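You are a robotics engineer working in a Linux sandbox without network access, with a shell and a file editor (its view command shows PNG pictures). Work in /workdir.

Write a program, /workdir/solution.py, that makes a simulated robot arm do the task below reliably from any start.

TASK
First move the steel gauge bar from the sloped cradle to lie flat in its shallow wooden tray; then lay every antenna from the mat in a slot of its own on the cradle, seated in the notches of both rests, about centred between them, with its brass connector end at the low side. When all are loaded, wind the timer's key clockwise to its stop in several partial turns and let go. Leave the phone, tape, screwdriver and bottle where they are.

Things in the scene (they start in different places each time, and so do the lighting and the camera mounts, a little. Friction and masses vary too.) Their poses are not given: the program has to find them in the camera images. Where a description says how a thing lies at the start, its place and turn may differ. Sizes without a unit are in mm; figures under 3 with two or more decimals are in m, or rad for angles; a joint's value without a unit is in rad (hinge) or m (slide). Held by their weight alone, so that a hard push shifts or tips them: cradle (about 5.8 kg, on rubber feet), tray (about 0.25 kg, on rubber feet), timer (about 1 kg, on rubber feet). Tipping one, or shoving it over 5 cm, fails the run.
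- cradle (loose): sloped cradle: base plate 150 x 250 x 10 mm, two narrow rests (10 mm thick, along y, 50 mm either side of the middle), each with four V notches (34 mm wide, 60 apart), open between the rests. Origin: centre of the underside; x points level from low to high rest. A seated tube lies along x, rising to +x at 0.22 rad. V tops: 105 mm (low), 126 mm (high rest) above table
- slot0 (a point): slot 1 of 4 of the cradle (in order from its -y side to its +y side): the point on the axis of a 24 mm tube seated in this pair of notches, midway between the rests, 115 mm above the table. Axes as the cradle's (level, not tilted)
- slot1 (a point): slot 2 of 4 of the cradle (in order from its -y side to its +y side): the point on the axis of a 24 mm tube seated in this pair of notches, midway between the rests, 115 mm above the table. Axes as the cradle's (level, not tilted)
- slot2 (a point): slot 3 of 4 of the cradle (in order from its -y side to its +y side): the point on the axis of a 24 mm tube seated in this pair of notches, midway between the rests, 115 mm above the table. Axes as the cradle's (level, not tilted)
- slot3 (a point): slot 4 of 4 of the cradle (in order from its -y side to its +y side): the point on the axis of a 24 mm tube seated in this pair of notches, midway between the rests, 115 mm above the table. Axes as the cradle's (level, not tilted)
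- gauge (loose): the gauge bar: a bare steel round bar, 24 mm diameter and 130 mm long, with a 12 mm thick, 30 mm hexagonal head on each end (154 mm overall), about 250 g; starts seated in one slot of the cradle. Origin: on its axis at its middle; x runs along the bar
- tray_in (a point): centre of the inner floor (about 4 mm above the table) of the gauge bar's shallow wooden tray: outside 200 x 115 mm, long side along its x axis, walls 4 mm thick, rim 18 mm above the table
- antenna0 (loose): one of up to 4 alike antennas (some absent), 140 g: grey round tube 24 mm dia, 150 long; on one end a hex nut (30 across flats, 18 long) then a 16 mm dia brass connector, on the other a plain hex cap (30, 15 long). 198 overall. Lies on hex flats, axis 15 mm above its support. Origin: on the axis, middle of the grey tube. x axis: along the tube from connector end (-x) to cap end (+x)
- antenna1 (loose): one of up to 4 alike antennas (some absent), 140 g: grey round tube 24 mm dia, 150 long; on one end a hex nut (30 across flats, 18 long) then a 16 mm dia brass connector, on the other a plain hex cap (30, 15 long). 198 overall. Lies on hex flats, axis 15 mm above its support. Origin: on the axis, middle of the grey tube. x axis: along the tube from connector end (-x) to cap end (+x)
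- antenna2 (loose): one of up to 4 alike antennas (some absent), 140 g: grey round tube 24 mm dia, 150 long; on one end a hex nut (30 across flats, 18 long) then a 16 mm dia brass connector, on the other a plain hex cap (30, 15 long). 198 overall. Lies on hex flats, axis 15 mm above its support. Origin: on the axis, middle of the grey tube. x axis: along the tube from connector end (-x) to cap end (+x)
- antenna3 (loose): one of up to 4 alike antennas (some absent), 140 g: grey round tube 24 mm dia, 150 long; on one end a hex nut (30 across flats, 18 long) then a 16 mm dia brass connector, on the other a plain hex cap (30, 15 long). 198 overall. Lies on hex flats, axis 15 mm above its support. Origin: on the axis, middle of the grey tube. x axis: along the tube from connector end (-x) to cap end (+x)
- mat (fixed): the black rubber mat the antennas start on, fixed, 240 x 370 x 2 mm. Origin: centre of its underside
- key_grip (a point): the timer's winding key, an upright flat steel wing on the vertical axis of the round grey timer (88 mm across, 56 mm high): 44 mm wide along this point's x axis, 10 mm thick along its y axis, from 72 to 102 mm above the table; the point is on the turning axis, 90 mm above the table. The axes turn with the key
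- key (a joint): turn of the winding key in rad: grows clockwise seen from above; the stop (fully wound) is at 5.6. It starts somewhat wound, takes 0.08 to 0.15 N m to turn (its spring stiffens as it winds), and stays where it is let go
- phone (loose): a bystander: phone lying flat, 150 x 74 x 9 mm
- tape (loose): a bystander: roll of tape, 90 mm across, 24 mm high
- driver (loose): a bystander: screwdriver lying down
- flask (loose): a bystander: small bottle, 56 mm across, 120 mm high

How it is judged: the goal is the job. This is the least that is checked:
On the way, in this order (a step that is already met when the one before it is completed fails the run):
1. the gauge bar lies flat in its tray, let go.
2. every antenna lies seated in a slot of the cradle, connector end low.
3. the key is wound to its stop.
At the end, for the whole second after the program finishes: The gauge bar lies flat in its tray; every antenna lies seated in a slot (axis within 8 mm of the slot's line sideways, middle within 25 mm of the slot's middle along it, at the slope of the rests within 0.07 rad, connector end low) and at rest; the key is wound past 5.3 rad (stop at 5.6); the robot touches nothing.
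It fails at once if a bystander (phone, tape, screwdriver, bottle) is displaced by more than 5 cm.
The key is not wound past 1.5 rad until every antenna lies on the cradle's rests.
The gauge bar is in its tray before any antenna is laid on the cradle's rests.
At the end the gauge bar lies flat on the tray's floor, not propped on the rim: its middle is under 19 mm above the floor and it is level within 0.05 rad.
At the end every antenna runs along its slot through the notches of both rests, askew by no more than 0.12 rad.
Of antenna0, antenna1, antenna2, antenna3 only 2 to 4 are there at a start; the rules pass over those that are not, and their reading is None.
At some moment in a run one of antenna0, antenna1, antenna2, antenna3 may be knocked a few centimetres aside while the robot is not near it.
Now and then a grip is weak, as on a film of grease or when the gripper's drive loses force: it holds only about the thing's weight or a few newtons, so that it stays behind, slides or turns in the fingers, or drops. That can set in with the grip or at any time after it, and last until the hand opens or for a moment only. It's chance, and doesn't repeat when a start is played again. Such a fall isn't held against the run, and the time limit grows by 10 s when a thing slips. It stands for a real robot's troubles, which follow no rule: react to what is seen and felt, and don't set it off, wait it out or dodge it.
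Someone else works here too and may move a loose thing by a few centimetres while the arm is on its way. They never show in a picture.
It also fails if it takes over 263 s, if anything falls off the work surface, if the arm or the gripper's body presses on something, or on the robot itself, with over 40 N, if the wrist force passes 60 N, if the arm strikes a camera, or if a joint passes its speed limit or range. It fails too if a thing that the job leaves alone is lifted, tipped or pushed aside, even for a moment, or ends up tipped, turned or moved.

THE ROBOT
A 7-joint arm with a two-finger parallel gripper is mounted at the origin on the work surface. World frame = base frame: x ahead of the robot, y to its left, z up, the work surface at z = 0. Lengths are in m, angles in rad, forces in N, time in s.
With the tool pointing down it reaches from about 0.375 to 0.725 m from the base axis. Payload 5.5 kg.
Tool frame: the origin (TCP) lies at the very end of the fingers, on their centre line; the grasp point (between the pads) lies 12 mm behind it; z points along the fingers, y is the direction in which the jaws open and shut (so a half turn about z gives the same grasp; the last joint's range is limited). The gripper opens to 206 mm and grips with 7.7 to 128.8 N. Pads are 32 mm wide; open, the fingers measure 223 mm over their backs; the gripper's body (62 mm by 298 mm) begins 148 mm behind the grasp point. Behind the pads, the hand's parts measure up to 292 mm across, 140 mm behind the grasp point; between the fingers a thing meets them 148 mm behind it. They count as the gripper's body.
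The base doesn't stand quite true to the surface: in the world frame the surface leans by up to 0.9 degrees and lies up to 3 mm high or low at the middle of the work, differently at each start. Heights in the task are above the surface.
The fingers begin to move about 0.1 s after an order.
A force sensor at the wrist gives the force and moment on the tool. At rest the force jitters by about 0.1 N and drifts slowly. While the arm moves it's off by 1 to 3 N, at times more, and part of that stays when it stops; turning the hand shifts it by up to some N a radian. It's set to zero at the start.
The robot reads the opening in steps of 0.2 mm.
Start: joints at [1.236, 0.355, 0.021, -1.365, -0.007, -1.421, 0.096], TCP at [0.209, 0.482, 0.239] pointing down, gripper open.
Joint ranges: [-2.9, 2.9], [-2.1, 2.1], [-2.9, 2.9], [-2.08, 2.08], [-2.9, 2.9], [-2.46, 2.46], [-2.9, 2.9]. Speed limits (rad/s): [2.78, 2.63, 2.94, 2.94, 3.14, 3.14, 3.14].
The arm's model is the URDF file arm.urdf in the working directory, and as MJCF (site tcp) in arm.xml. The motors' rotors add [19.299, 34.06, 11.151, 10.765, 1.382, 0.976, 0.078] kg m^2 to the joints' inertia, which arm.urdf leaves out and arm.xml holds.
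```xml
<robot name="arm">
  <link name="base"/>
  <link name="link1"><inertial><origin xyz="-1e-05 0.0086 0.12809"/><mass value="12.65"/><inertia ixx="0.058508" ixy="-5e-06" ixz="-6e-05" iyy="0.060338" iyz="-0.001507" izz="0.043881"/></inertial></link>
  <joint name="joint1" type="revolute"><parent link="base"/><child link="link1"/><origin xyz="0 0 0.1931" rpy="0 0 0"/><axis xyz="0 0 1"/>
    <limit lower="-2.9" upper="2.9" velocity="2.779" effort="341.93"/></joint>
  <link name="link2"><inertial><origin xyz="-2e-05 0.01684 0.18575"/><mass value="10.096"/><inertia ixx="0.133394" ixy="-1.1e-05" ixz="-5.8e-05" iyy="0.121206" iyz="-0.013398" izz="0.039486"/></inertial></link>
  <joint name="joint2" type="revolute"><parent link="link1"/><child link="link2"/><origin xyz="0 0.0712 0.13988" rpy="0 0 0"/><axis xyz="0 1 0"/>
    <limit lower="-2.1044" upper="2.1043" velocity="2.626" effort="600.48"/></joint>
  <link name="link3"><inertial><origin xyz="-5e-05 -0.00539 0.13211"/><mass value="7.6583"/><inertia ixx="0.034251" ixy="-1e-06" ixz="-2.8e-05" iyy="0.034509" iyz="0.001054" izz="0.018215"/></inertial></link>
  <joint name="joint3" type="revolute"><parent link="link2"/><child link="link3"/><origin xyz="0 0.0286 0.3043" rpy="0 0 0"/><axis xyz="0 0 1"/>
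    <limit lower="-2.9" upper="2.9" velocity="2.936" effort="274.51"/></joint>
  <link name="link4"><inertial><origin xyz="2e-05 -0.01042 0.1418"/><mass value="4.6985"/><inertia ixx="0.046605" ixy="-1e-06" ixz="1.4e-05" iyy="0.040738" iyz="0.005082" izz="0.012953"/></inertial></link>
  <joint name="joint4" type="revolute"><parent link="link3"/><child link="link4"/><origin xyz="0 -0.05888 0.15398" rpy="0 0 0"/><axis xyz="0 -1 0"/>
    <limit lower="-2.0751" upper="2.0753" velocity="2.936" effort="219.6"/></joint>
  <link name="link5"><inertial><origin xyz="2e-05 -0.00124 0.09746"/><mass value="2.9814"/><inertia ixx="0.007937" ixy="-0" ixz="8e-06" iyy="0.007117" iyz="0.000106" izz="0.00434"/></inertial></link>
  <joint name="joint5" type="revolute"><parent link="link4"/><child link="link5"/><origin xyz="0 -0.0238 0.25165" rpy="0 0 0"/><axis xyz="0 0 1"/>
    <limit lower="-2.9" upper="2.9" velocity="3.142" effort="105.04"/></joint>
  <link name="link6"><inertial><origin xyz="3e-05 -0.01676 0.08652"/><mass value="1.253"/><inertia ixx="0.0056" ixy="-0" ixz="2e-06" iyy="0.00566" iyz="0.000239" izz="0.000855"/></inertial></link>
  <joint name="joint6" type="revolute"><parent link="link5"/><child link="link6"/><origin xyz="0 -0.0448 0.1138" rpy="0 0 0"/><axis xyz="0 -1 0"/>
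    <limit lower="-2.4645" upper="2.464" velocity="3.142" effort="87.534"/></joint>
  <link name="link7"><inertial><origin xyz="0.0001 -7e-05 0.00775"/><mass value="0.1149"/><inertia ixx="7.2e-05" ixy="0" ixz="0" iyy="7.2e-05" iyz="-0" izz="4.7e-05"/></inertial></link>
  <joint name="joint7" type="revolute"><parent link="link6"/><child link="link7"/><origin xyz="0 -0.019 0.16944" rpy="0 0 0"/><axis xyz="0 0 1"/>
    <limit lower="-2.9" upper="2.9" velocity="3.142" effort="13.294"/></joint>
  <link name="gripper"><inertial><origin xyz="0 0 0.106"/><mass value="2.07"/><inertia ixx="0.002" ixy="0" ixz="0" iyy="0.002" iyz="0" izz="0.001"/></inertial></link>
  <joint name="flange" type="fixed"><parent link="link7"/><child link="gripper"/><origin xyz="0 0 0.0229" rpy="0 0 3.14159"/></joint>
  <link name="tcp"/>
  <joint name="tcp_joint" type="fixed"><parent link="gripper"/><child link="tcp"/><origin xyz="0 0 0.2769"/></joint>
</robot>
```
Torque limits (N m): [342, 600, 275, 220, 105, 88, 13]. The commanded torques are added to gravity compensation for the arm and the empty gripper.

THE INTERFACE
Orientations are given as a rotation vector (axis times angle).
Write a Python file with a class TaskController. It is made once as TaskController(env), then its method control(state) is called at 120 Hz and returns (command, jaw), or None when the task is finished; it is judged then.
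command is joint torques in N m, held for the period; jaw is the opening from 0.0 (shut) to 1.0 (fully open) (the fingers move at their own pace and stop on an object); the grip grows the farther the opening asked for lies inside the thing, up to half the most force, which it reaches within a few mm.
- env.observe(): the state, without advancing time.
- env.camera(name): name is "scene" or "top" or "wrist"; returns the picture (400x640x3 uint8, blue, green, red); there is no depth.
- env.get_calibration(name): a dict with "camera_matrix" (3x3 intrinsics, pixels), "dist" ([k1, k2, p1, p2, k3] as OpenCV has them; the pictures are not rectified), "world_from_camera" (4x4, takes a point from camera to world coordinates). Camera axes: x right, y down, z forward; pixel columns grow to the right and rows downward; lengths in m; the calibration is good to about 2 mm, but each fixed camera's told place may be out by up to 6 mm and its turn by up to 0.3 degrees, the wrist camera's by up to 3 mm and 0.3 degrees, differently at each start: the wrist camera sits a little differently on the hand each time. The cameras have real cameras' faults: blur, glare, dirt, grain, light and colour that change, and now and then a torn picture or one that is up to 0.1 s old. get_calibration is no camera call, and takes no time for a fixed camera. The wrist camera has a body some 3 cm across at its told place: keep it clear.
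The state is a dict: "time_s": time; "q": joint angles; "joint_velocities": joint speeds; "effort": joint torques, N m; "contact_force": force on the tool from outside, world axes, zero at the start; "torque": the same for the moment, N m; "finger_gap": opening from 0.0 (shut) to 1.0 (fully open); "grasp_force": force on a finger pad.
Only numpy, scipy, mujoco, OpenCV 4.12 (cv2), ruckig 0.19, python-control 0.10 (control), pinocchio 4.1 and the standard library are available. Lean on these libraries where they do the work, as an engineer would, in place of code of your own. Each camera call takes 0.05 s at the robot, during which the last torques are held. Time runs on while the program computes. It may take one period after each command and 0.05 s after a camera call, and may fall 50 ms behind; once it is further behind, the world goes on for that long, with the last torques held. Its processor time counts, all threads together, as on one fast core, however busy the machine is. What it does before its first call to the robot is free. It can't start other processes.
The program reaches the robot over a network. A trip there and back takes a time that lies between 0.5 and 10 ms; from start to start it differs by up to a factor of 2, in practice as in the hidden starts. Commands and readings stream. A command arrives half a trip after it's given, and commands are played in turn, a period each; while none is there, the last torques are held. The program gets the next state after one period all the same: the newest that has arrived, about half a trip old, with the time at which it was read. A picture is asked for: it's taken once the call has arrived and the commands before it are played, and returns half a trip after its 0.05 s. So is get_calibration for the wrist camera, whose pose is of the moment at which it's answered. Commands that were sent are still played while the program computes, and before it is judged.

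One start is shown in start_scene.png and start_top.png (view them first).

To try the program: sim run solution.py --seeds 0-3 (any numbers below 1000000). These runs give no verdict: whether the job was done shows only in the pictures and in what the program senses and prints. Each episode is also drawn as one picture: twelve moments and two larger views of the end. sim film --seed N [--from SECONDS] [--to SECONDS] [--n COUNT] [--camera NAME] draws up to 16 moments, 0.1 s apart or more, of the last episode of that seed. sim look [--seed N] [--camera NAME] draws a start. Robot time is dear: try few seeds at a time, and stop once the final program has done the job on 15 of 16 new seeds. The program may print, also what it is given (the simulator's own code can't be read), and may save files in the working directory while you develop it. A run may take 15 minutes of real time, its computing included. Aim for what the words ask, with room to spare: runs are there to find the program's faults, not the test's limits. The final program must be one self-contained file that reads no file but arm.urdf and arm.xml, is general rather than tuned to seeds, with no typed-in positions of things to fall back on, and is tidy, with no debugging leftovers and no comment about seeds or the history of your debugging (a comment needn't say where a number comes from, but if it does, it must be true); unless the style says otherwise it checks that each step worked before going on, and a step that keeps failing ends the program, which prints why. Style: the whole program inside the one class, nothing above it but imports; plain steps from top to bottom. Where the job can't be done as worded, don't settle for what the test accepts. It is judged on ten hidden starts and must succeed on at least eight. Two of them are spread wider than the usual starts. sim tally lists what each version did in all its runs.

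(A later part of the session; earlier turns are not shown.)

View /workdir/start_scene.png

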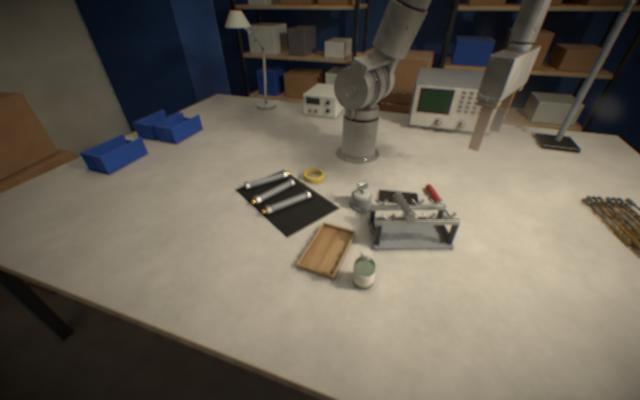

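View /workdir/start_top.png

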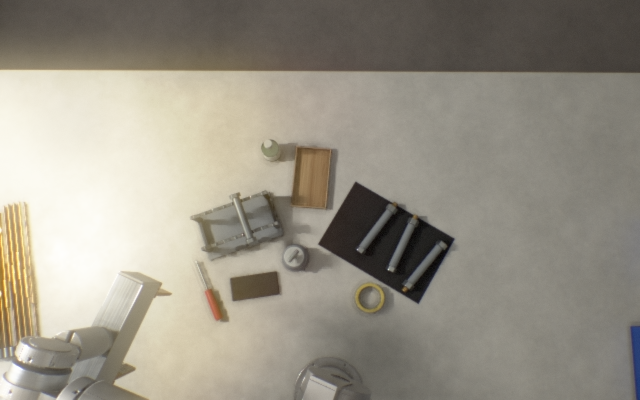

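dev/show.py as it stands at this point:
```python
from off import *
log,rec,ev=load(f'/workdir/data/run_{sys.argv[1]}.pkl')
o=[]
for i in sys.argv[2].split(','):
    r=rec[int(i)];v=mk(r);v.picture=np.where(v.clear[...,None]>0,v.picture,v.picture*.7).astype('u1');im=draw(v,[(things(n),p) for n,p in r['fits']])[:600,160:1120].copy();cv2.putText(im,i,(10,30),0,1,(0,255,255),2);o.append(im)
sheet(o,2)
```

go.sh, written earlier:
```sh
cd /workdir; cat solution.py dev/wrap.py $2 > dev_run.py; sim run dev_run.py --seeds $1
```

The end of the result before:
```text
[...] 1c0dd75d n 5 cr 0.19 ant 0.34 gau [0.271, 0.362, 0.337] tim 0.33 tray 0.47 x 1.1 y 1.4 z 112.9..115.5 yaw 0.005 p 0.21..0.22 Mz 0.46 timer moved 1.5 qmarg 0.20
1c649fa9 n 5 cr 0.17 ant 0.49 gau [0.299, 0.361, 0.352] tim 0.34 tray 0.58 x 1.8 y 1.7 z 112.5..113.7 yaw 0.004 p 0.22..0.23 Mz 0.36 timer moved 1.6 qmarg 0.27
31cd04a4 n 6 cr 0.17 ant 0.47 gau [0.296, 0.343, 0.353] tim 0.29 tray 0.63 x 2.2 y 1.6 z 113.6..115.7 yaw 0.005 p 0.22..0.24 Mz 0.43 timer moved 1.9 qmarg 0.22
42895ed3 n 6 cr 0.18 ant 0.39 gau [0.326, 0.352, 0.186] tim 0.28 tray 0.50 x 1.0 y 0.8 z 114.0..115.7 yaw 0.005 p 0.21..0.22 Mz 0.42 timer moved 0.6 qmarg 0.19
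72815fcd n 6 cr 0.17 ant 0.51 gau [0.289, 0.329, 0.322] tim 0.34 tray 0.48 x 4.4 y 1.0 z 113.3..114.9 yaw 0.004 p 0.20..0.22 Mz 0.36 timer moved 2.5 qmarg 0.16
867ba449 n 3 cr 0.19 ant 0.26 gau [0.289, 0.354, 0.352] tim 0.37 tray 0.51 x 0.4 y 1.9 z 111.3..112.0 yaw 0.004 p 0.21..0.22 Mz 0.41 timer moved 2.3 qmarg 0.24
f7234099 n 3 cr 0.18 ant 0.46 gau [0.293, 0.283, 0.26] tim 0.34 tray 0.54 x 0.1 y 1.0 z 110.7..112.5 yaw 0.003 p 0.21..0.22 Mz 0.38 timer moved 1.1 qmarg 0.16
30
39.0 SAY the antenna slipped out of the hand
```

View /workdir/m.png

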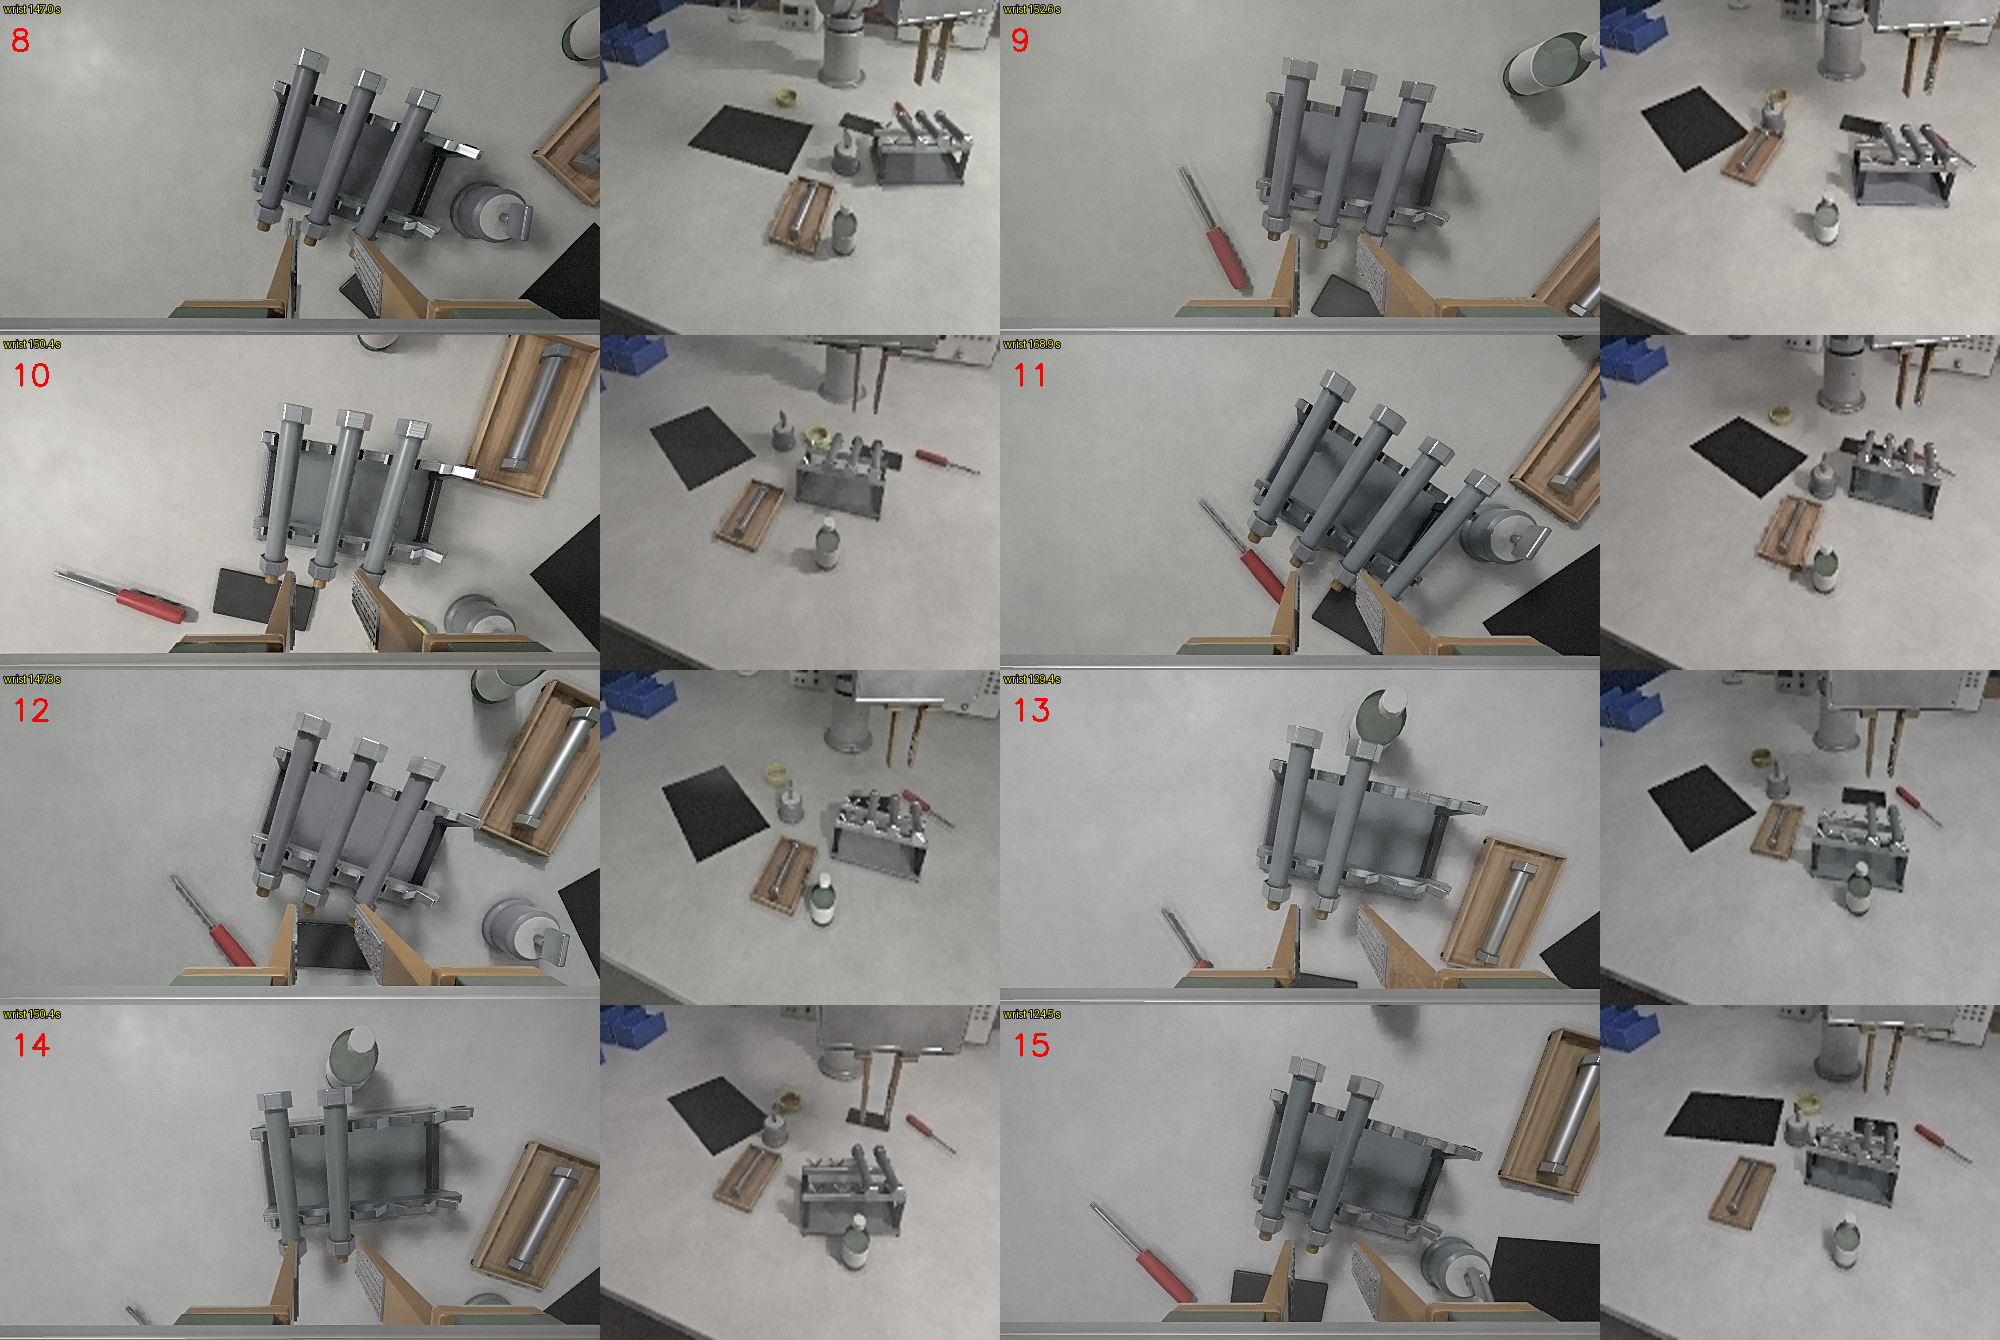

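```bash
cd /workdir; for f in data/run_*.pkl; do cp $f data/old/c_$(basename $f); done; grep -h "bars ant" data/run_867ba449.txt data/run_1c0dd75d.txt data/run_42895ed3.txt; awk '$1>35&&$1<70' data/run_1c649fa9.txt | grep -v "   bar" | cut -c1-150; python dev/show.py 867ba449 11,12,18,19; cp m.png m2.png;  python dev/show.py 1c0dd75d 11,12,18,19
```

View /workdir/m2.png

View /workdir/m.png

```text
  34.1 bars antenna [ 0.4641 -0.3416  0.0121  0.3559  0.008 ] 0.5 [11, 12]
  34.1 bars antenna [ 0.5051 -0.2641  0.0117  3.3661  0.0144] 0.26 [11, 12]
  53.9 bars antenna [ 0.5055 -0.2638  0.0118  3.3646  0.0173] 0.507 [18, 19]
  36.8 bars antenna [ 0.48   -0.3551  0.0184  3.0334 -0.0015] 0.536 [12, 13]
  36.8 bars antenna [ 0.5022 -0.0797  0.0171  0.0006  0.0133] 0.492 [12, 13]
  58.2 bars antenna [ 0.5023 -0.0796  0.017  -0.      0.0198] 0.492 [19, 20]
  58.2 bars antenna [ 0.4802 -0.0433  0.018   6.3028 -0.0168] 0.335 [19, 20]
  78.1 bars antenna [ 0.4801 -0.0425  0.0173  0.0091  0.0021] 0.343 [26, 27]
  34.3 bars antenna [ 0.4693 -0.5437  0.0206  5.7926 -0.0085] 0.576 [12, 13]
  34.3 bars antenna [ 0.5949 -0.2806  0.0179  2.671  -0.0048] 0.549 [12, 13]
  34.3 bars antenna [ 0.5483 -0.3623  0.0191  2.8008 -0.0062] 0.527 [12, 13]
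  57.8 bars antenna [ 0.5481 -0.3622  0.0191  2.7982 -0.0156] 0.515 [19, 20]
  57.8 bars antenna [ 0.531  -0.2356  0.0158  2.8017  0.0035] 0.392 [19, 20]
  80.2 bars antenna [ 0.5311 -0.2355  0.0155  2.8052  0.0135] 0.4 [26, 27]
  35.6 find antenna [ 0.519  -0.231   0.019   5.8841  0.0134] 0.549 [13]
  39.0 move stopped [ 0.5191 -0.231   0.032  -0.399   0.0134  0.    ] goal [ 0.5191 -0.231   0.19   -0.399   0.0134] F [-0.0711 -0.29    1.58  ] M [0.
  39.0 SAY the antenna slipped out of the hand
  43.1 bars antenna [ 0.4783 -0.3143  0.0181  2.6981 -0.0098] 0.504 [14, 15]
  43.1 bars antenna [ 0.5193 -0.2302  0.0183  5.8864  0.0086] 0.501 [14, 15]
  43.1 SAY 0 of 2 antennas are seated
  43.1 grip {'merit': np.float64(0.009049999999999999), 'offset': np.float64(0.0), 'gap': np.float64(0.05), 'cramped': np.False_, 'free_side': np.int6
  46.6 find antenna [ 0.478  -0.3149  0.0181  2.6944 -0.0098] 0.472 [16]
  50.9 hold False -1 0.000 0.011 -0.00 antenna [ 0.478  -0.3149  0.201   2.6944 -0.0098] 0.0 [17]
  54.2 hold False -1 0.000 0.011 -0.00 antenna [0.6528 0.2565 0.1859 6.6294 0.22  ] 0.0 [18]
  54.2 find cradle [0.684  0.1713 0.0009 0.3478 0.    ] 0.262 [18]
  57.2 move stopped [ 0.6556  0.2567  0.1042  3.4894 -0.22    1.    ] goal [ 0.6556  0.2567  0.0932  3.4894 -0.22  ] F [-1.7935  4.841   2.4835] M [1.
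  62.4 find cradle [ 0.6828  0.1714 -0.0003  0.3455  0.    ] 0.172 [19, 20]
  62.4 astray [array([0.6348, 0.251 , 0.1084, 0.3517, 0.2121])]
  62.4 SAY 0 of 2 antennas are seated
  62.4 grip {'merit': np.float64(0.009049999999999999), 'offset': np.float64(0.0), 'gap': np.float64(0.05), 'cramped': np.False_, 'free_side': np.int6
  64.8 find antenna [0.6348 0.2506 0.1084 0.3436 0.2121] 0.441 [21]
  68.9 hold False 1 -0.000 0.011 0.00 antenna [0.6348 0.2506 0.2008 0.3436 0.2121] 0.0 [22]
```

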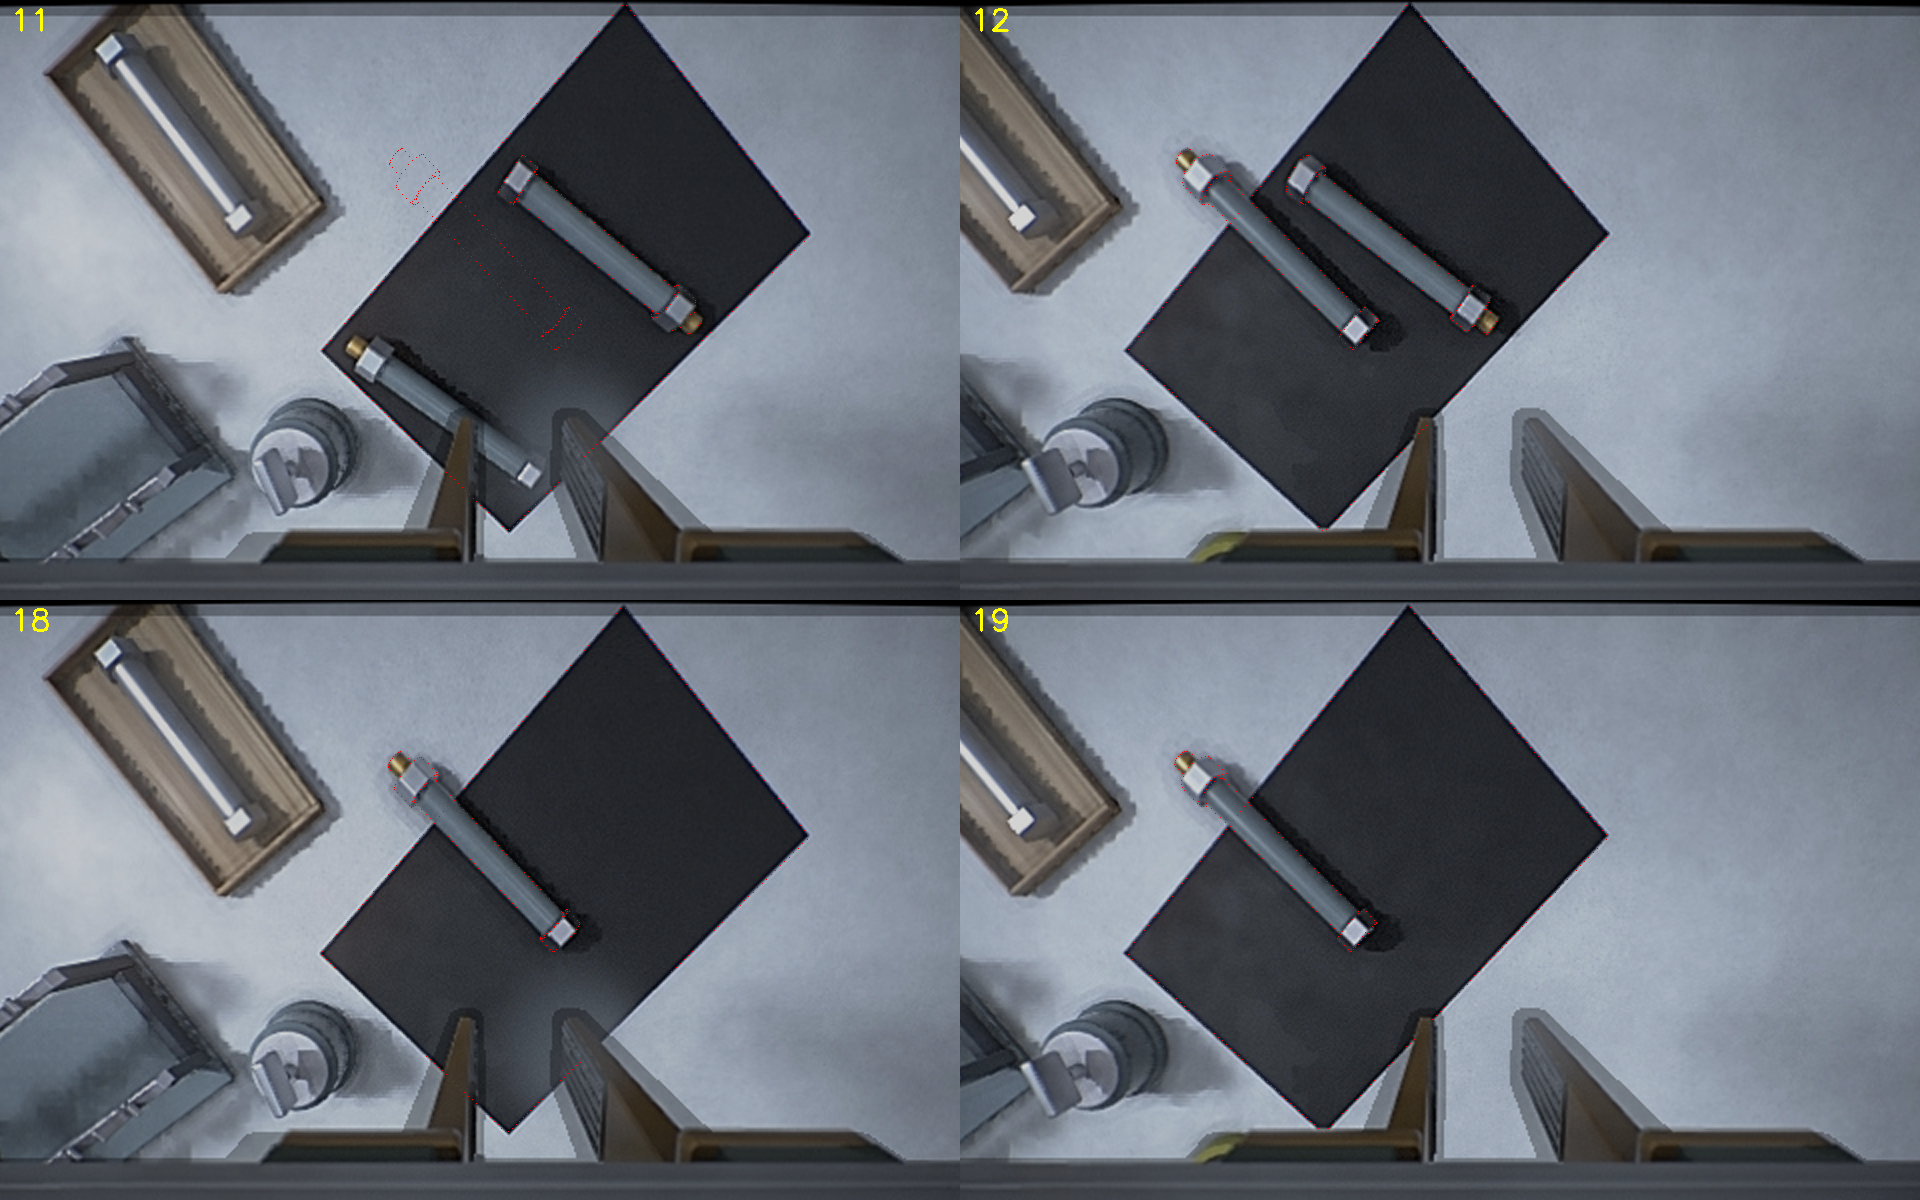

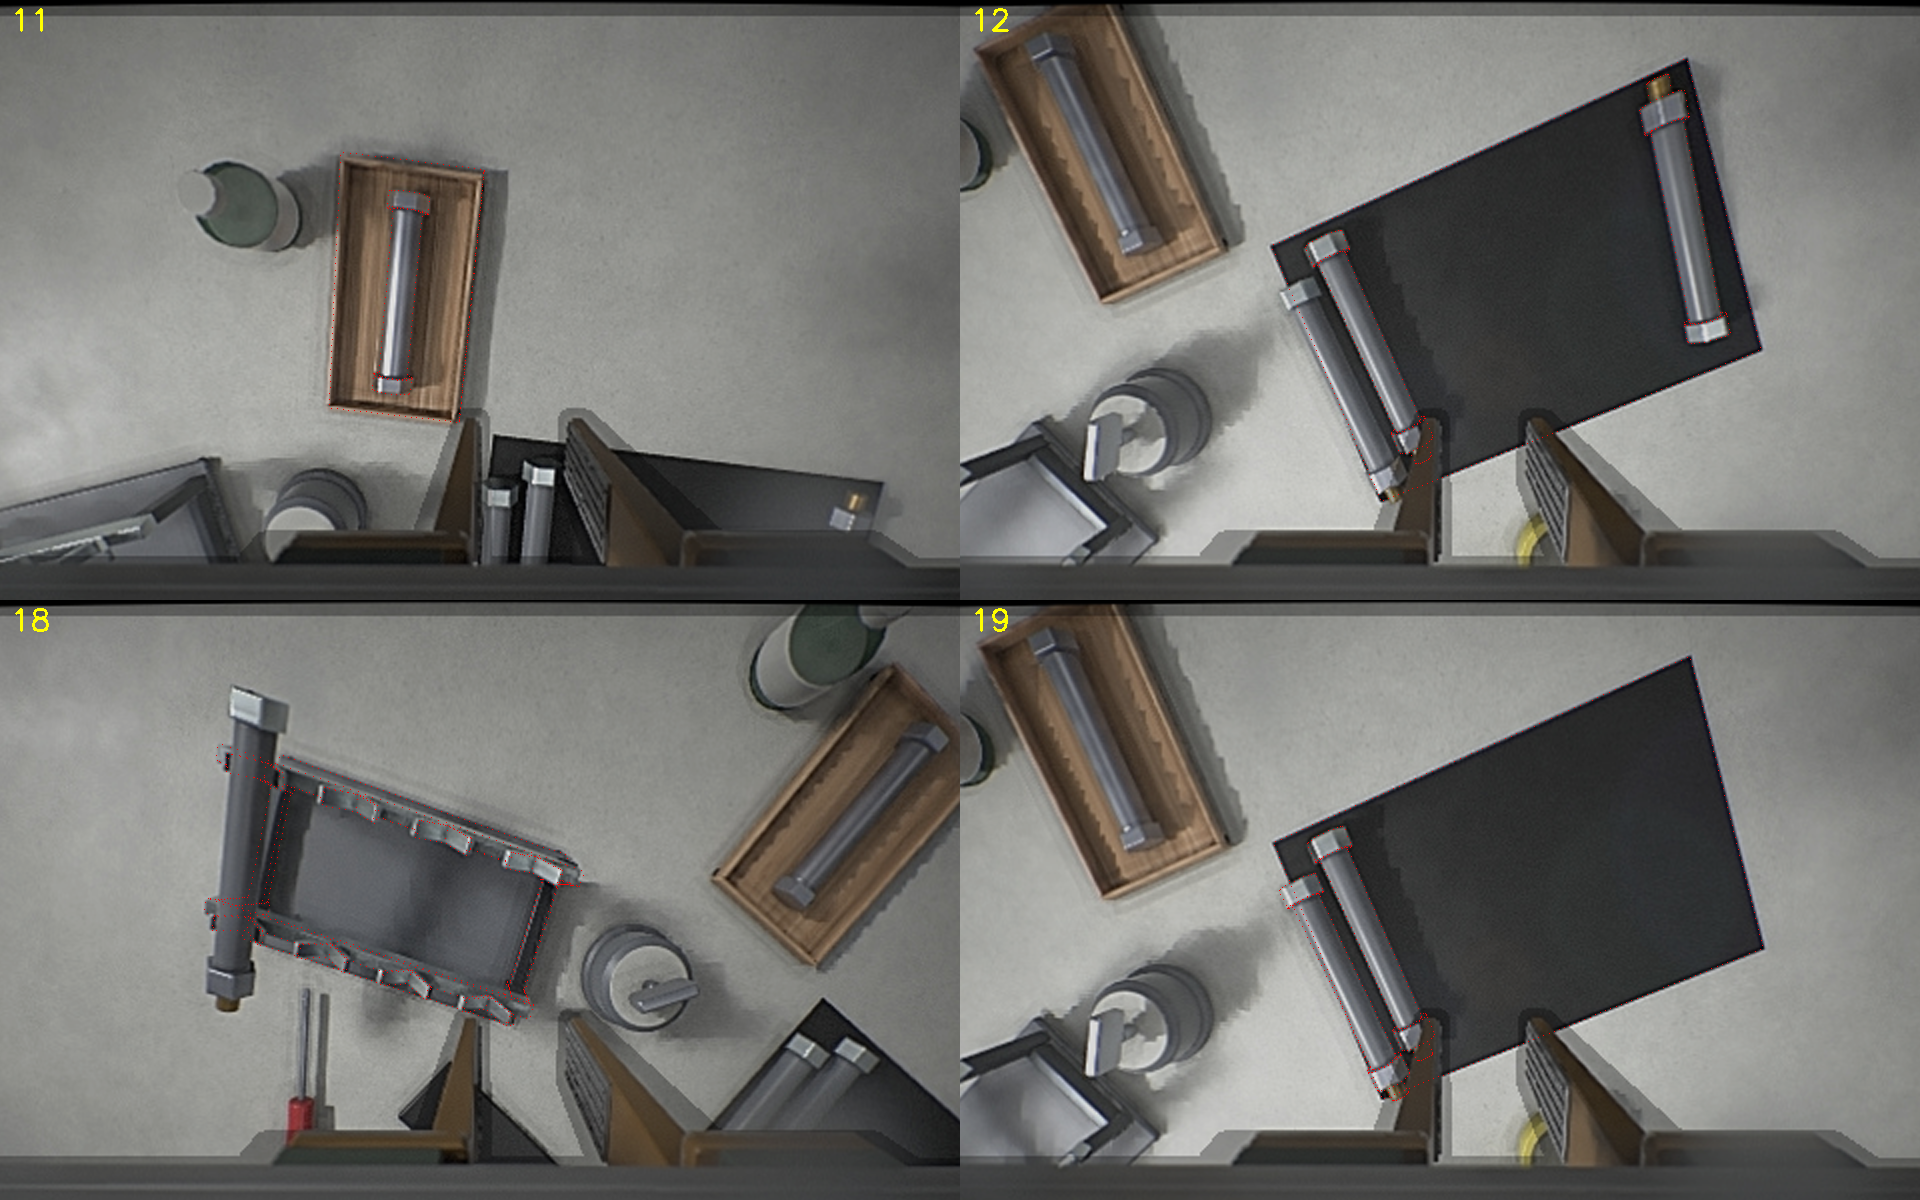

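```bash
cd /workdir && cat -n solution.py | sed -n 1,420p
```

```bash
cd /workdir && cat -n solution.py | sed -n 420,760p
```

```bash
cd /workdir && cat -n solution.py | sed -n 760,1100p; cat dev/t6.py dev/ed.py dev/go.sh dev/wrap.py dev/d1.py dev/drop.py; ls data data/old
```

```text
     1	from itertools import product
     2	from types import SimpleNamespace
     3	
     4	import cv2
     5	import mujoco
     6	import numpy as np
     7	import ruckig
     8	from scipy.interpolate import CubicSpline
     9	from scipy.optimize import minimize
    10	from scipy.spatial import ConvexHull
    11	
    12	
    13	class TaskController:
    14	    """Puts the gauge bar in its tray, loads the antennas on the cradle and winds the timer.
    15	
    16	    The steps are generators that yield once per control period. Things are found by fitting
    17	    the edges of 3-D models to the pictures. A pose is (x, y, z, yaw, pitch), pitch being the
    18	    rise of its x axis. The hand's pose has x along the pads and z up the fingers; an arm
    19	    pose adds the angle of joint 3, which swivels the elbow.
    20	    """
    21	
    22	    PERIOD = 1 / 120
    23	    BANDWIDTH = np.array([24, 24, 24, 24, 30, 30, 34.0])    # rad/s
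    24	    FRICTION = np.array([15, 28, 9, 9, 4.2, 4.2, 0.45])     # N m, fed forward
    25	    TORQUE_LIMIT = np.array([342, 600, 275, 220, 105, 88, 13.0])
    26	    JOINT_SPEED = np.array([1.2, 1.2, 1.4, 1.4, 1.6, 1.6, 2.0])
    27	    JOINT_ACCEL = np.array([2.5, 2.5, 3.0, 3.0, 5.0, 5.0, 6.0])
    28	
    29	    FULL_GAP = 0.206
    30	    TRAVEL_HEIGHT = 0.19    # of the fingertips; a held bar then clears everything
    31	    GRIP_DEPTH = 0.011      # of a bar's axis behind the fingertips
    32	    SLOPE = 0.22
    33	    SLOTS = (0.09, 0.03, -0.03, -0.09)
    34	    PRESS = 20.0            # N, down on the timer while its key is turned
    35	    STOP_TORQUE = 0.25      # N m, well above what the key's spring takes
    36	    TRIES = 5
    37	
    38	    # ------------------------------------------------------------------ the job
    39	
    40	    def job(self):
    41	        yield from self.find_everything()
    42	        yield from self.stow_gauge()
    43	        yield from self.load_antennas()
    44	        yield from self.wind_key()
    45	        yield from self.check_result()
    46	        self.say("done")
    47	
    48	    def find_everything(self):
    49	        """Places the big things roughly from the fixed cameras, then the cradle from the wrist."""
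    50	        views = [(yield from self.look("top")), (yield from self.look("scene"))]
    51	        for thing in (self.mat, self.tray, self.cradle, self.timer):
    52	            self.find_on_table(thing, views)
    53	            self.hide(views[0], thing, thing.pose)
    54	        yield from self.calibrate_wrist()
    55	        self.table = self.tray.pose[2] = self.timer.pose[2] = self.cradle.pose[2]
    56	        self.whereabouts = self.cradle.pose
    57	
    58	    def stow_gauge(self):
    59	        self.gap, self.gauge.pose = 0.05, None
    60	        for _ in range(self.TRIES):
    61	            bars = yield from self.search(self.gauge, self.whereabouts)
    62	            bar = max(bars, key=lambda bar: self.in_tray(bar) or self.slot_of(bar) is not None)
    63	            if self.in_tray(bar):
    64	                self.gauge.pose = bar
    65	                self.say("the gauge bar lies in its tray")
    66	                return
    67	            yield from self.transfer(self.gauge, [bar], self.tray, [(0, 0, 0.020, 0, 0)])
    68	        raise RuntimeError("the gauge bar could not be laid in its tray")
    69	
    70	    def load_antennas(self, astray=()):
    71	        """Antennas that lie badly on the cradle come first, then lost ones, then those on the mat."""
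    72	        failures = 0
    73	        while failures < self.TRIES:
    74	            if astray:
    75	                bars = astray
    76	            elif len(self.seated) + len(self.waiting) < self.count:
    77	                found = yield from self.search(self.antenna, self.whereabouts)
    78	                self.note_waiting(found)
    79	                bars = [bar for bar in found if not self.on_mat(bar)][:1] or found
    80	            else:
    81	                bars = yield from self.count_antennas()
    82	            self.say(f"{len(self.seated)} of {self.count} antennas are seated")
    83	            if len(self.seated) >= self.count and not bars:
    84	                return
    85	            before, astray = len(self.seated), ()
    86	            seats = [self.seat(slot) for slot in self.SLOTS if slot not in self.seated]
    87	            if bars and seats:
    88	                yield from self.transfer(self.antenna, bars, self.cradle, seats)
    89	                if np.linalg.norm(self.pose[:2] - self.cradle.pose[:2]) < 0.25:
    90	                    astray = yield from self.check_cradle()
    91	            failures = 0 if len(self.seated) > before else failures + 1
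    92	        raise RuntimeError("an antenna could not be seated on the cradle")
    93	
    94	    def wind_key(self):
    95	        """Winds in strokes until two grips in a row have met the stop."""
    96	        views = yield from self.survey(self.timer.pose)
    97	        self.update(self.timer, views)
    98	        wound, stops = 0.0, 0
    99	        for _ in range(4 + self.TRIES):
   100	            turned, stopped = yield from self.stroke(1.9)
   101	            wound += turned
   102	            stops = stops + 1 if stopped and turned < 0.3 else int(stopped)
   103	            self.say(f"the key has turned {wound:.2f} rad" + (", to its stop" if stopped else ""))
   104	            if stops == 2:
   105	                yield from self.rise()
   106	                return
   107	        raise RuntimeError("the key could not be wound to its stop")
   108	
   109	    def check_result(self):
   110	        """Looks the tray and cradle over once more and puts right what was disturbed meanwhile."""
   111	        self.whereabouts = self.tray.pose
   112	        yield from self.stow_gauge()
   113	        astray = yield from self.check_cradle()
   114	        if len(self.seated) < self.count:
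   115	            self.whereabouts = self.cradle.pose
   116	            yield from self.load_antennas(astray)
   117	
   118	    # ------------------------------------------------------------------ handling
   119	
   120	    def transfer(self, kind, bars, holder, seats):
   121	        """Tries to move one of the bars to one of the seats, which are poses on the holder."""
   122	        hold = yield from self.pick(kind, bars, self.compose(holder.pose, seats[0]))
   123	        self.holding = hold is not None
   124	        if self.holding:
   125	            if (yield from self.rise()):
   126	                self.check_hold(kind, hold, (yield from self.look()))
   127	                droop = 0.11 * abs(np.sin(self.bar_for(self.pose, hold)[4])) - 0.025
   128	                self.height = self.TRAVEL_HEIGHT + np.clip(droop, 0, 0.06)
   129	                yield from self.place(kind, hold, holder, seats)
   130	            if not self.gripping():
   131	                self.say(f"the {kind.name} slipped out of the hand")
   132	            self.holding, self.height = False, self.TRAVEL_HEIGHT
   133	            yield from self.set_gap(0.044)
   134	        self.whereabouts = self.pose[:5]
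   135	        yield from self.rise()
   136	
   137	    def pick(self, kind, bars, goal):
   138	        """Grips the bar that is easiest to reach; returns how it lies in the hand, or None."""
   139	        bar = max(bars, key=lambda bar: self.choose_grip(bar).merit)
   140	        for _ in range(self.TRIES):
   141	            grip = self.choose_grip(bar)
   142	            self.gap = grip.gap
   143	            hold, hover = self.choose_hand(kind, bar, grip.offset, goal)
   144	            yield from self.travel(hover)
   145	            seen, score = self.find(kind, bar, [(yield from self.look())], 0.05, turn=0.6)
   146	            if score < kind.least:
   147	                self.say(f"the {kind.name} is no longer where it was seen")
   148	                return None
   149	            self.waiting = [seen if other is bar else other for other in self.waiting]
   150	            bar, moved = seen, self.apart(seen, bar)
   151	            if moved < 0.006:
   152	                break
   153	            self.say(f"the {kind.name} has moved")
   154	        else:
   155	            return None
   156	        grasp = self.near(self.hand_for(bar, hold))
   157	        if grip.cramped:
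   158	            self.say(f"there is no room for a finger beside the {kind.name}")
   159	            yield from self.make_room(grasp, grip.free_side * hold.way)
   160	            return None
   161	        if not (yield from self.feel(grasp, self.backed, 10)):
   162	            short = np.linalg.norm(self.pose[:3] - grasp[:3])
   163	            yield from self.move(self.backed(self.pose, 0.0015), force=np.inf)
   164	            if short > 0.006:
   165	                self.say(f"the fingers met something beside the {kind.name}")
   166	                yield from self.move(self.backed(grasp, 0.05))
   167	                return None
   168	        yield from self.set_gap(0.0)
   169	        if not 0.021 < self.opening() < 0.027:
   170	            self.say(f"the fingers did not close on the {kind.name}")
   171	            yield from self.set_gap(grip.gap)
   172	            return None
   173	        self.waiting = [other for other in self.waiting if other is not bar]
   174	        return hold
   175	
   176	    def make_room(self, grasp, side):
   177	        """Pinches a bar by its shoulders with the very fingertips and shifts it sideways."""
   178	        yield from self.set_gap(0.021)
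   179	        yield from self.feel(self.backed(grasp, 0.013), self.backed, 4)
   180	        yield from self.move(self.backed(self.pose, 0.0003), force=np.inf)
   181	        yield from self.set_gap(0.0)
   182	        for step in ((0, 0, 0.004), (0, side * 0.022, 0), (0, 0, -0.002)):
   183	            yield from self.move(np.append(self.apply(self.frame(self.pose), step), self.pose[3:]),
   184	                                 speed=0.08, force=25)
   185	        yield from self.set_gap(0.03)
   186	
   187	    def choose_grip(self, bar):
   188	        """The place along a bar and the opening that keep the fingers clearest of other things."""
   189	        others = [(thing, thing.pose) for thing in (self.cradle, self.timer, self.gauge)]
   190	        others += [(self.walls, self.tray.pose)] + [(self.antenna, pose) for pose in self.waiting]
   191	        offsets = np.array((0, -0.012, 0.012, -0.022, 0.022, -0.044, 0.044))
   192	        gaps = np.array((0.05, 0.042, 0.035, 0.029))
   193	        fingers = np.array([list(product(offset + np.linspace(-0.016, 0.016, 5),
   194	                                         side * (gap / 2 + np.array((0, 0.0045, 0.009))),
   195	                                         (-0.008, -0.003, 0.002, 0.01, *np.arange(0.02, 0.13, 0.01))))
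   196	                            for offset, gap, side in product(offsets, gaps, (-1, 1))])
   197	        room = np.full(len(fingers), 0.03)
   198	        for thing, pose in others:
   199	            if pose is not None and pose is not bar and np.linalg.norm(pose[:2] - bar[:2]) < 0.25:
   200	                points = self.apply(np.linalg.inv(self.frame(pose)) @ self.frame(bar), fingers)
   201	                for planes in thing.solids:
   202	                    room = np.minimum(room, (points @ planes[:, :3].T + planes[:, 3]).max(2).min(1))
   203	        room = room.reshape(len(offsets), len(gaps), 2)
   204	        space = np.minimum(room.min(2), np.minimum(gaps / 2 - 0.012, 0.009))
   205	        merit = space - 0.1 * abs(offsets)[:, None] + 0.001 * gaps - 0.01 * (space < 0.0005)
   206	        i, j = np.unravel_index(merit.argmax(), merit.shape)
   207	        if space[i, j] < 0.0005:
   208	            i = 0
   209	        return SimpleNamespace(merit=merit[i, j], offset=offsets[i], gap=gaps[j],
   210	                               cramped=space[i, j] < 0.0005,
   211	                               free_side=2 * room[i].sum(0).argmax() - 1)
   212	
   213	    def choose_hand(self, kind, bar, offset, goal):
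   214	        """Of the two ways to grip a bar, the one that suits both pick and place best."""
   215	        choices = []
   216	        for way in (1, -1):
   217	            pitch = way * (bar[4] - np.clip(bar[4], -0.45, 0.45))
   218	            hold = SimpleNamespace(way=way, pitch=pitch, along=-way * offset * np.cos(pitch),
   219	                                   depth=self.GRIP_DEPTH - way * offset * np.sin(pitch))
   220	            grasp = self.hand_for(bar, hold)
   221	            cost, poses = self.plan(self.backed(grasp, 0.055), grasp)
   222	            cost += min(self.plan(self.hand_for(end, hold))[0] for end in self.ends(kind, goal))
   223	            choices.append((cost, hold, poses))
   224	        cost, hold, poses = min(choices, key=lambda choice: choice[0])
   225	        if cost == np.inf:
   226	            raise RuntimeError(f"the {kind.name} or its place is out of reach")
   227	        return hold, poses[0]
   228	
   229	    def ends(self, kind, goal):
   230	        """The gauge bar may lie either way round, an antenna only one way."""
   231	        return [goal, goal + (0, 0, 0, np.pi, 0)] if kind is self.gauge else [goal]
   232	
   233	    def place(self, kind, hold, holder, seats):
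   234	        """Carries the held bar over a seat and lowers it until it rests there. After an early
   235	        touchdown it looks again and allows for a bar that hangs low, then tries the next seat."""
   236	        early = 0
   237	        for _ in range(2 * self.TRIES):
   238	            seat, allowed = seats[early // 2 % len(seats)], (0.007, 0.014)[early % 2]
   239	            hands = [self.hand_for(end, hold)
   240	                     for end in self.ends(kind, self.compose(holder.pose, seat))]
   241	            cost, poses = min((self.plan(self.raised(hand, 0.07), hand) for hand in hands),
   242	                              key=lambda plan: plan[0])
   243	            if cost == np.inf:
   244	                raise RuntimeError(f"the {holder.name} is out of reach")
   245	            if not (yield from self.travel(poses[0])):
   246	                return
   247	            view = yield from self.look()
   248	            if not self.gripping():
   249	                return
   250	            shifted = self.check_hold(kind, hold, view)
   251	            self.hide(view, kind, self.bar_for(self.pose, hold))
   252	            if self.update(holder, [view]) > 0.008 or shifted:
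   253	                continue
   254	            hand = min((self.near(self.hand_for(end, hold))
   255	                        for end in self.ends(kind, self.compose(holder.pose, seat))),
   256	                       key=lambda hand: abs(hand[3] - self.pose[3]))
   257	            if holder is self.cradle and abs(hold.along) > 0.025:
   258	                # The fingers are over a rest, so the bar is let go just above its notches.
   259	                hand = self.raised(hand, 0.017)
   260	                yield from self.feel(hand, self.raised, 6)
   261	            elif (yield from self.feel(hand, self.raised, 6)):
   262	                yield from self.move(self.raised(hand, -0.012), speed=0.01, force=6)
   263	            if not self.gripping() or self.pose[2] - hand[2] < allowed:
   264	                return
   265	            self.say(f"the {kind.name} touched down too early")
   266	            early += 1
   267	            yield from self.move(self.raised(hand, 0.07), force=np.inf)
   268	        raise RuntimeError(f"the {kind.name} could not be set down on the {holder.name}")
   269	
   270	    def check_hold(self, kind, hold, view):
   271	        """Corrects the hold if the bar has clearly slid or turned in the fingers; True if it has."""
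   272	        fits = []
   273	        for pitch in np.arange(-0.9, 0.91, 0.05):
   274	            holds = [SimpleNamespace(way=hold.way, along=along, pitch=pitch,
   275	                                     depth=self.GRIP_DEPTH + along * np.tan(pitch))
   276	                     for along in np.arange(-0.06, 0.061, 0.002)]
   277	            bars = np.array([self.bar_for(self.pose, other) for other in holds])
   278	            fits += zip(self.scan(kind, [view], bars[:, :3], [bars[0, 3:]], 1)[0], holds)
   279	        same = max(score for score, other in fits
   280	                   if abs(other.along - hold.along) < 0.005 and abs(other.pitch - hold.pitch) < 0.16)
   281	        best, seen = max(fits, key=lambda fit: fit[0])
   282	        if best < 1.25 * same:
   283	            return False
   284	        self.say(f"the {kind.name} has shifted in the hand")
   285	        vars(hold).update(vars(seen))
   286	        return True
   287	
   288	    def stroke(self, angle):
   289	        """Grips the key, turns it clockwise and lets go. Returns the turn and if it stopped."""
   290	        self.gap = 0.034
   291	        for _ in range(self.TRIES):
   292	            middle = self.timer.pose[3] - angle / 2 - np.arctan2(*self.timer.pose[1::-1])
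   293	            grasp = self.timer.pose + (0, 0, 0.078, -np.pi * np.round(middle / np.pi), 0)
   294	            cost, poses = self.plan(self.raised(grasp, 0.045), grasp, grasp - (0, 0, 0, angle, 0))
   295	            if cost == np.inf:
   296	                raise RuntimeError("the timer is out of reach")
   297	            yield from self.travel(poses[0])
   298	            before = self.timer.pose
   299	            if self.update(self.timer, [(yield from self.look())]) < 0.006:
   300	                break
   301	        else:
   302	            raise RuntimeError("the timer's key is not to be seen clearly")
   303	        grasp = poses[1] + np.append(self.timer.pose - before, 0)
   304	        turned, stopped = 0.0, False
   305	        if (yield from self.feel(grasp, self.raised, 10)):
   306	            yield from self.wait(0.1)
   307	            zero = self.force.copy(), self.moment.copy()
   308	            yield from self.set_gap(0.0085)
   309	            if 0.007 < self.opening() < 0.013:
   310	                turned, stopped = yield from self.turn_key(angle, *zero)
   311	            self.resting = True
   312	            yield from self.set_gap(0.034)
   313	            self.resting = False
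   314	        yield from self.move(self.raised(self.pose, 0.045))
   315	        self.timer.pose[3] -= turned
   316	        return turned, stopped
   317	
   318	    def turn_key(self, angle, zero_force, zero_moment):
   319	        """Turns the gripped key until the angle is done, the stop is felt or the grip gives.
   320	        The hand presses down, or the timer would spin on its feet, and yields sideways."""
   321	        start, gripped = self.pose, self.opening()
   322	        rate, pressed, stopped = 0.0, False, False
   323	        for _ in range(round(8 / self.PERIOD)):
   324	            push, moment = self.force[2] - zero_force[2], self.moment - zero_moment
   325	            left = angle - (start[3] - self.pose[3])
   326	            giving = self.opening() > gripped + 0.002 or start[2] - self.pose[2] > 0.008
   327	            stopped = pressed and not giving and moment[2] > self.STOP_TORQUE
   328	            if stopped or giving or left <= 0 or push > 2.2 * self.PRESS:
   329	                break
   330	            pressed = pressed or push > 0.75 * self.PRESS
   331	            rate = min(rate + 2 * self.PERIOD, 0.6, 0.05 + np.sqrt(4 * left)) * pressed
   332	            lag = self.hand_frame(self.state["q"])[:3, 3] - self.pose[:3]
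   333	            drift = 3 * lag + (-0.003 * moment[1], 0.003 * moment[0], 1.5e-4 * (push - self.PRESS))
   334	            self.pose = self.pose + self.PERIOD * np.array([*drift.clip(-0.004, 0.004), -rate, 0, 0])
   335	            q = self.solve(self.pose, self.q)
   336	            if q is None:
   337	                break
   338	            self.q, self.velocity = q, (q - self.q) / self.PERIOD
   339	            yield
   340	        self.velocity = np.zeros(7)
   341	        return start[3] - self.pose[3], stopped
   342	
   343	    def hand_for(self, bar, hold):
   344	        hand = np.array([*bar[:3], bar[3] + np.pi * (hold.way < 0), hold.way * bar[4] - hold.pitch])
   345	        hand[:3] = self.apply(self.frame(hand), (-hold.along, 0, -hold.depth))
   346	        return hand
   347	
   348	    def bar_for(self, hand, hold):
   349	        return np.array([*self.apply(self.frame(hand), (hold.along, 0, hold.depth)),
   350	                         hand[3] + np.pi * (hold.way < 0), hold.way * (hand[4] + hold.pitch)])
   351	
   352	    # ------------------------------------------------------------------ where things are
   353	
   354	    def calibrate_wrist(self):
   355	        """Sees the cradle with the hand turned either way: half the difference is the error in
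   356	        the wrist camera's told place. Also settles which of the cradle's sides is the high one."""
   357	        for _ in range(self.TRIES):
   358	            bearing = np.arctan2(self.cradle.pose[1], self.cradle.pose[0])
   359	            radius = np.clip(np.hypot(*self.cradle.pose[:2]), 0.42, 0.68)
   360	            fits = []
   361	            for side in (1, -1):
   362	                hand = self.compose((0, 0, 0, bearing, 0),
   363	                                    (radius + 0.02 * side, -0.07 * side, 0.2, side * np.pi / 2, 0))
   364	                yield from self.travel(self.plan(hand)[1][0])
   365	                view = yield from self.look()
   366	                pose, _ = max((self.find(self.cradle, self.cradle.pose + (0, 0, 0, yaw, 0), [view], 0.06)
   367	                               for yaw in (0, np.pi)), key=lambda fit: fit[1])
   368	                self.cradle.pose, score = self.refine(self.cradle, pose, [view], [0, 1, 2, 3], (1, 0))
   369	                fits.append(self.cradle.pose if score > self.cradle.least else np.full(5, np.nan))
   370	            if self.apart(*fits) < 0.014:
   371	                self.cradle.pose = self.cradle.pose + np.append((fits[0] - fits[1])[:3] / 2, (0, 0))
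   372	                self.mount[:2, 3] -= ((fits[1] - fits[0])[:3] / 2 @ self.frame(hand)[:3, :3])[:2]
   373	                return
   374	        raise RuntimeError("the cradle is not to be seen clearly")
   375	
   376	    def find_on_table(self, thing, views):
   377	        """Searches all the surface in reach in the top view; both views judge the best places."""
   378	        spots = self.grid((0.55, 0, 0), 0.6, 0.006)
   379	        spots = spots[(abs(np.hypot(*spots[:, :2].T) - 0.57) < 0.27) & (spots[:, 0] > 0.2)]
   380	        yaws = [0] if thing is self.timer else np.arange(-np.pi / 2, np.pi / 2, 0.07)
   381	        turns = [(yaw, 0) for yaw in yaws]
   382	        fits = []
   383	        for guess in self.peaks(self.scan(thing, views[:1], spots, turns, 1), spots, turns, 8):
   384	            pose, top = self.refine(thing, guess, views[:1], [0, 1, 3], (1, 0))
   385	            again, side = self.refine(thing, pose, views[1:], [0, 1])
   386	            colour = self.tint(views[0], self.apply(self.frame(pose), thing.points)).mean()
   387	            fits.append((top + side - 5 * max(0, self.apart(pose, again) - 0.02)
   388	                         + (colour if thing is self.tray else -2 * colour * (thing is self.timer)), pose))
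   389	        thing.pose = max(fits, key=lambda fit: fit[0])[1]
   390	
   391	    def survey(self, spot):
   392	        """Two wrist pictures of a spot, from either side of it."""
   393	        bearing = np.arctan2(spot[1], spot[0])
   394	        radius = np.clip(np.hypot(spot[0], spot[1]) - 0.07, 0.38, 0.66)
   395	        side = np.sign(np.arctan2(self.pose[1], self.pose[0]) - bearing) or 1
   396	        views = []
   397	        for across in (0.07 * side, -0.07 * side):
   398	            pose = self.compose((0, 0, 0, bearing, 0), (radius, across - 0.02, 0.2, 0, 0))
   399	            yield from self.travel(self.plan(pose)[1][0])
   400	            views.append((yield from self.look()))
   401	        return views
   402	
   403	    def update(self, thing, views):
   404	        """Finds one of the big things again, near where it was. Returns how far it has moved,
   405	        or infinity if it is not to be seen."""
   406	        pose, score = self.find(thing, thing.pose, views, 0.07)
   407	        if score < thing.least:
   408	            return np.inf
   409	        pose[2] = np.clip(pose[2], self.table - 0.007, self.table + 0.007)
   410	        if thing is self.timer:
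   411	            turns = [(pose[3] + yaw, 0) for yaw in np.arange(-np.pi / 2, np.pi / 2, 0.04)]
   412	            pose[3] = turns[self.scan(self.key, views, pose[None, :3], turns, 0).argmax()][0]
   413	            pose[3] = self.refine(self.key, pose, views, [0, 1, 3], (0,))[0][3]
   414	        moved, thing.pose = self.apart(pose, thing.pose, 0.03 if thing is self.timer else 0.1), pose
   415	        return moved
   416	
   417	    def count_antennas(self):
   418	        """Looks the mat over. Only a plainly seen antenna raises the count."""
   419	        views = yield from self.survey(self.mat.pose)
   420	        self.update(self.mat, views)
```

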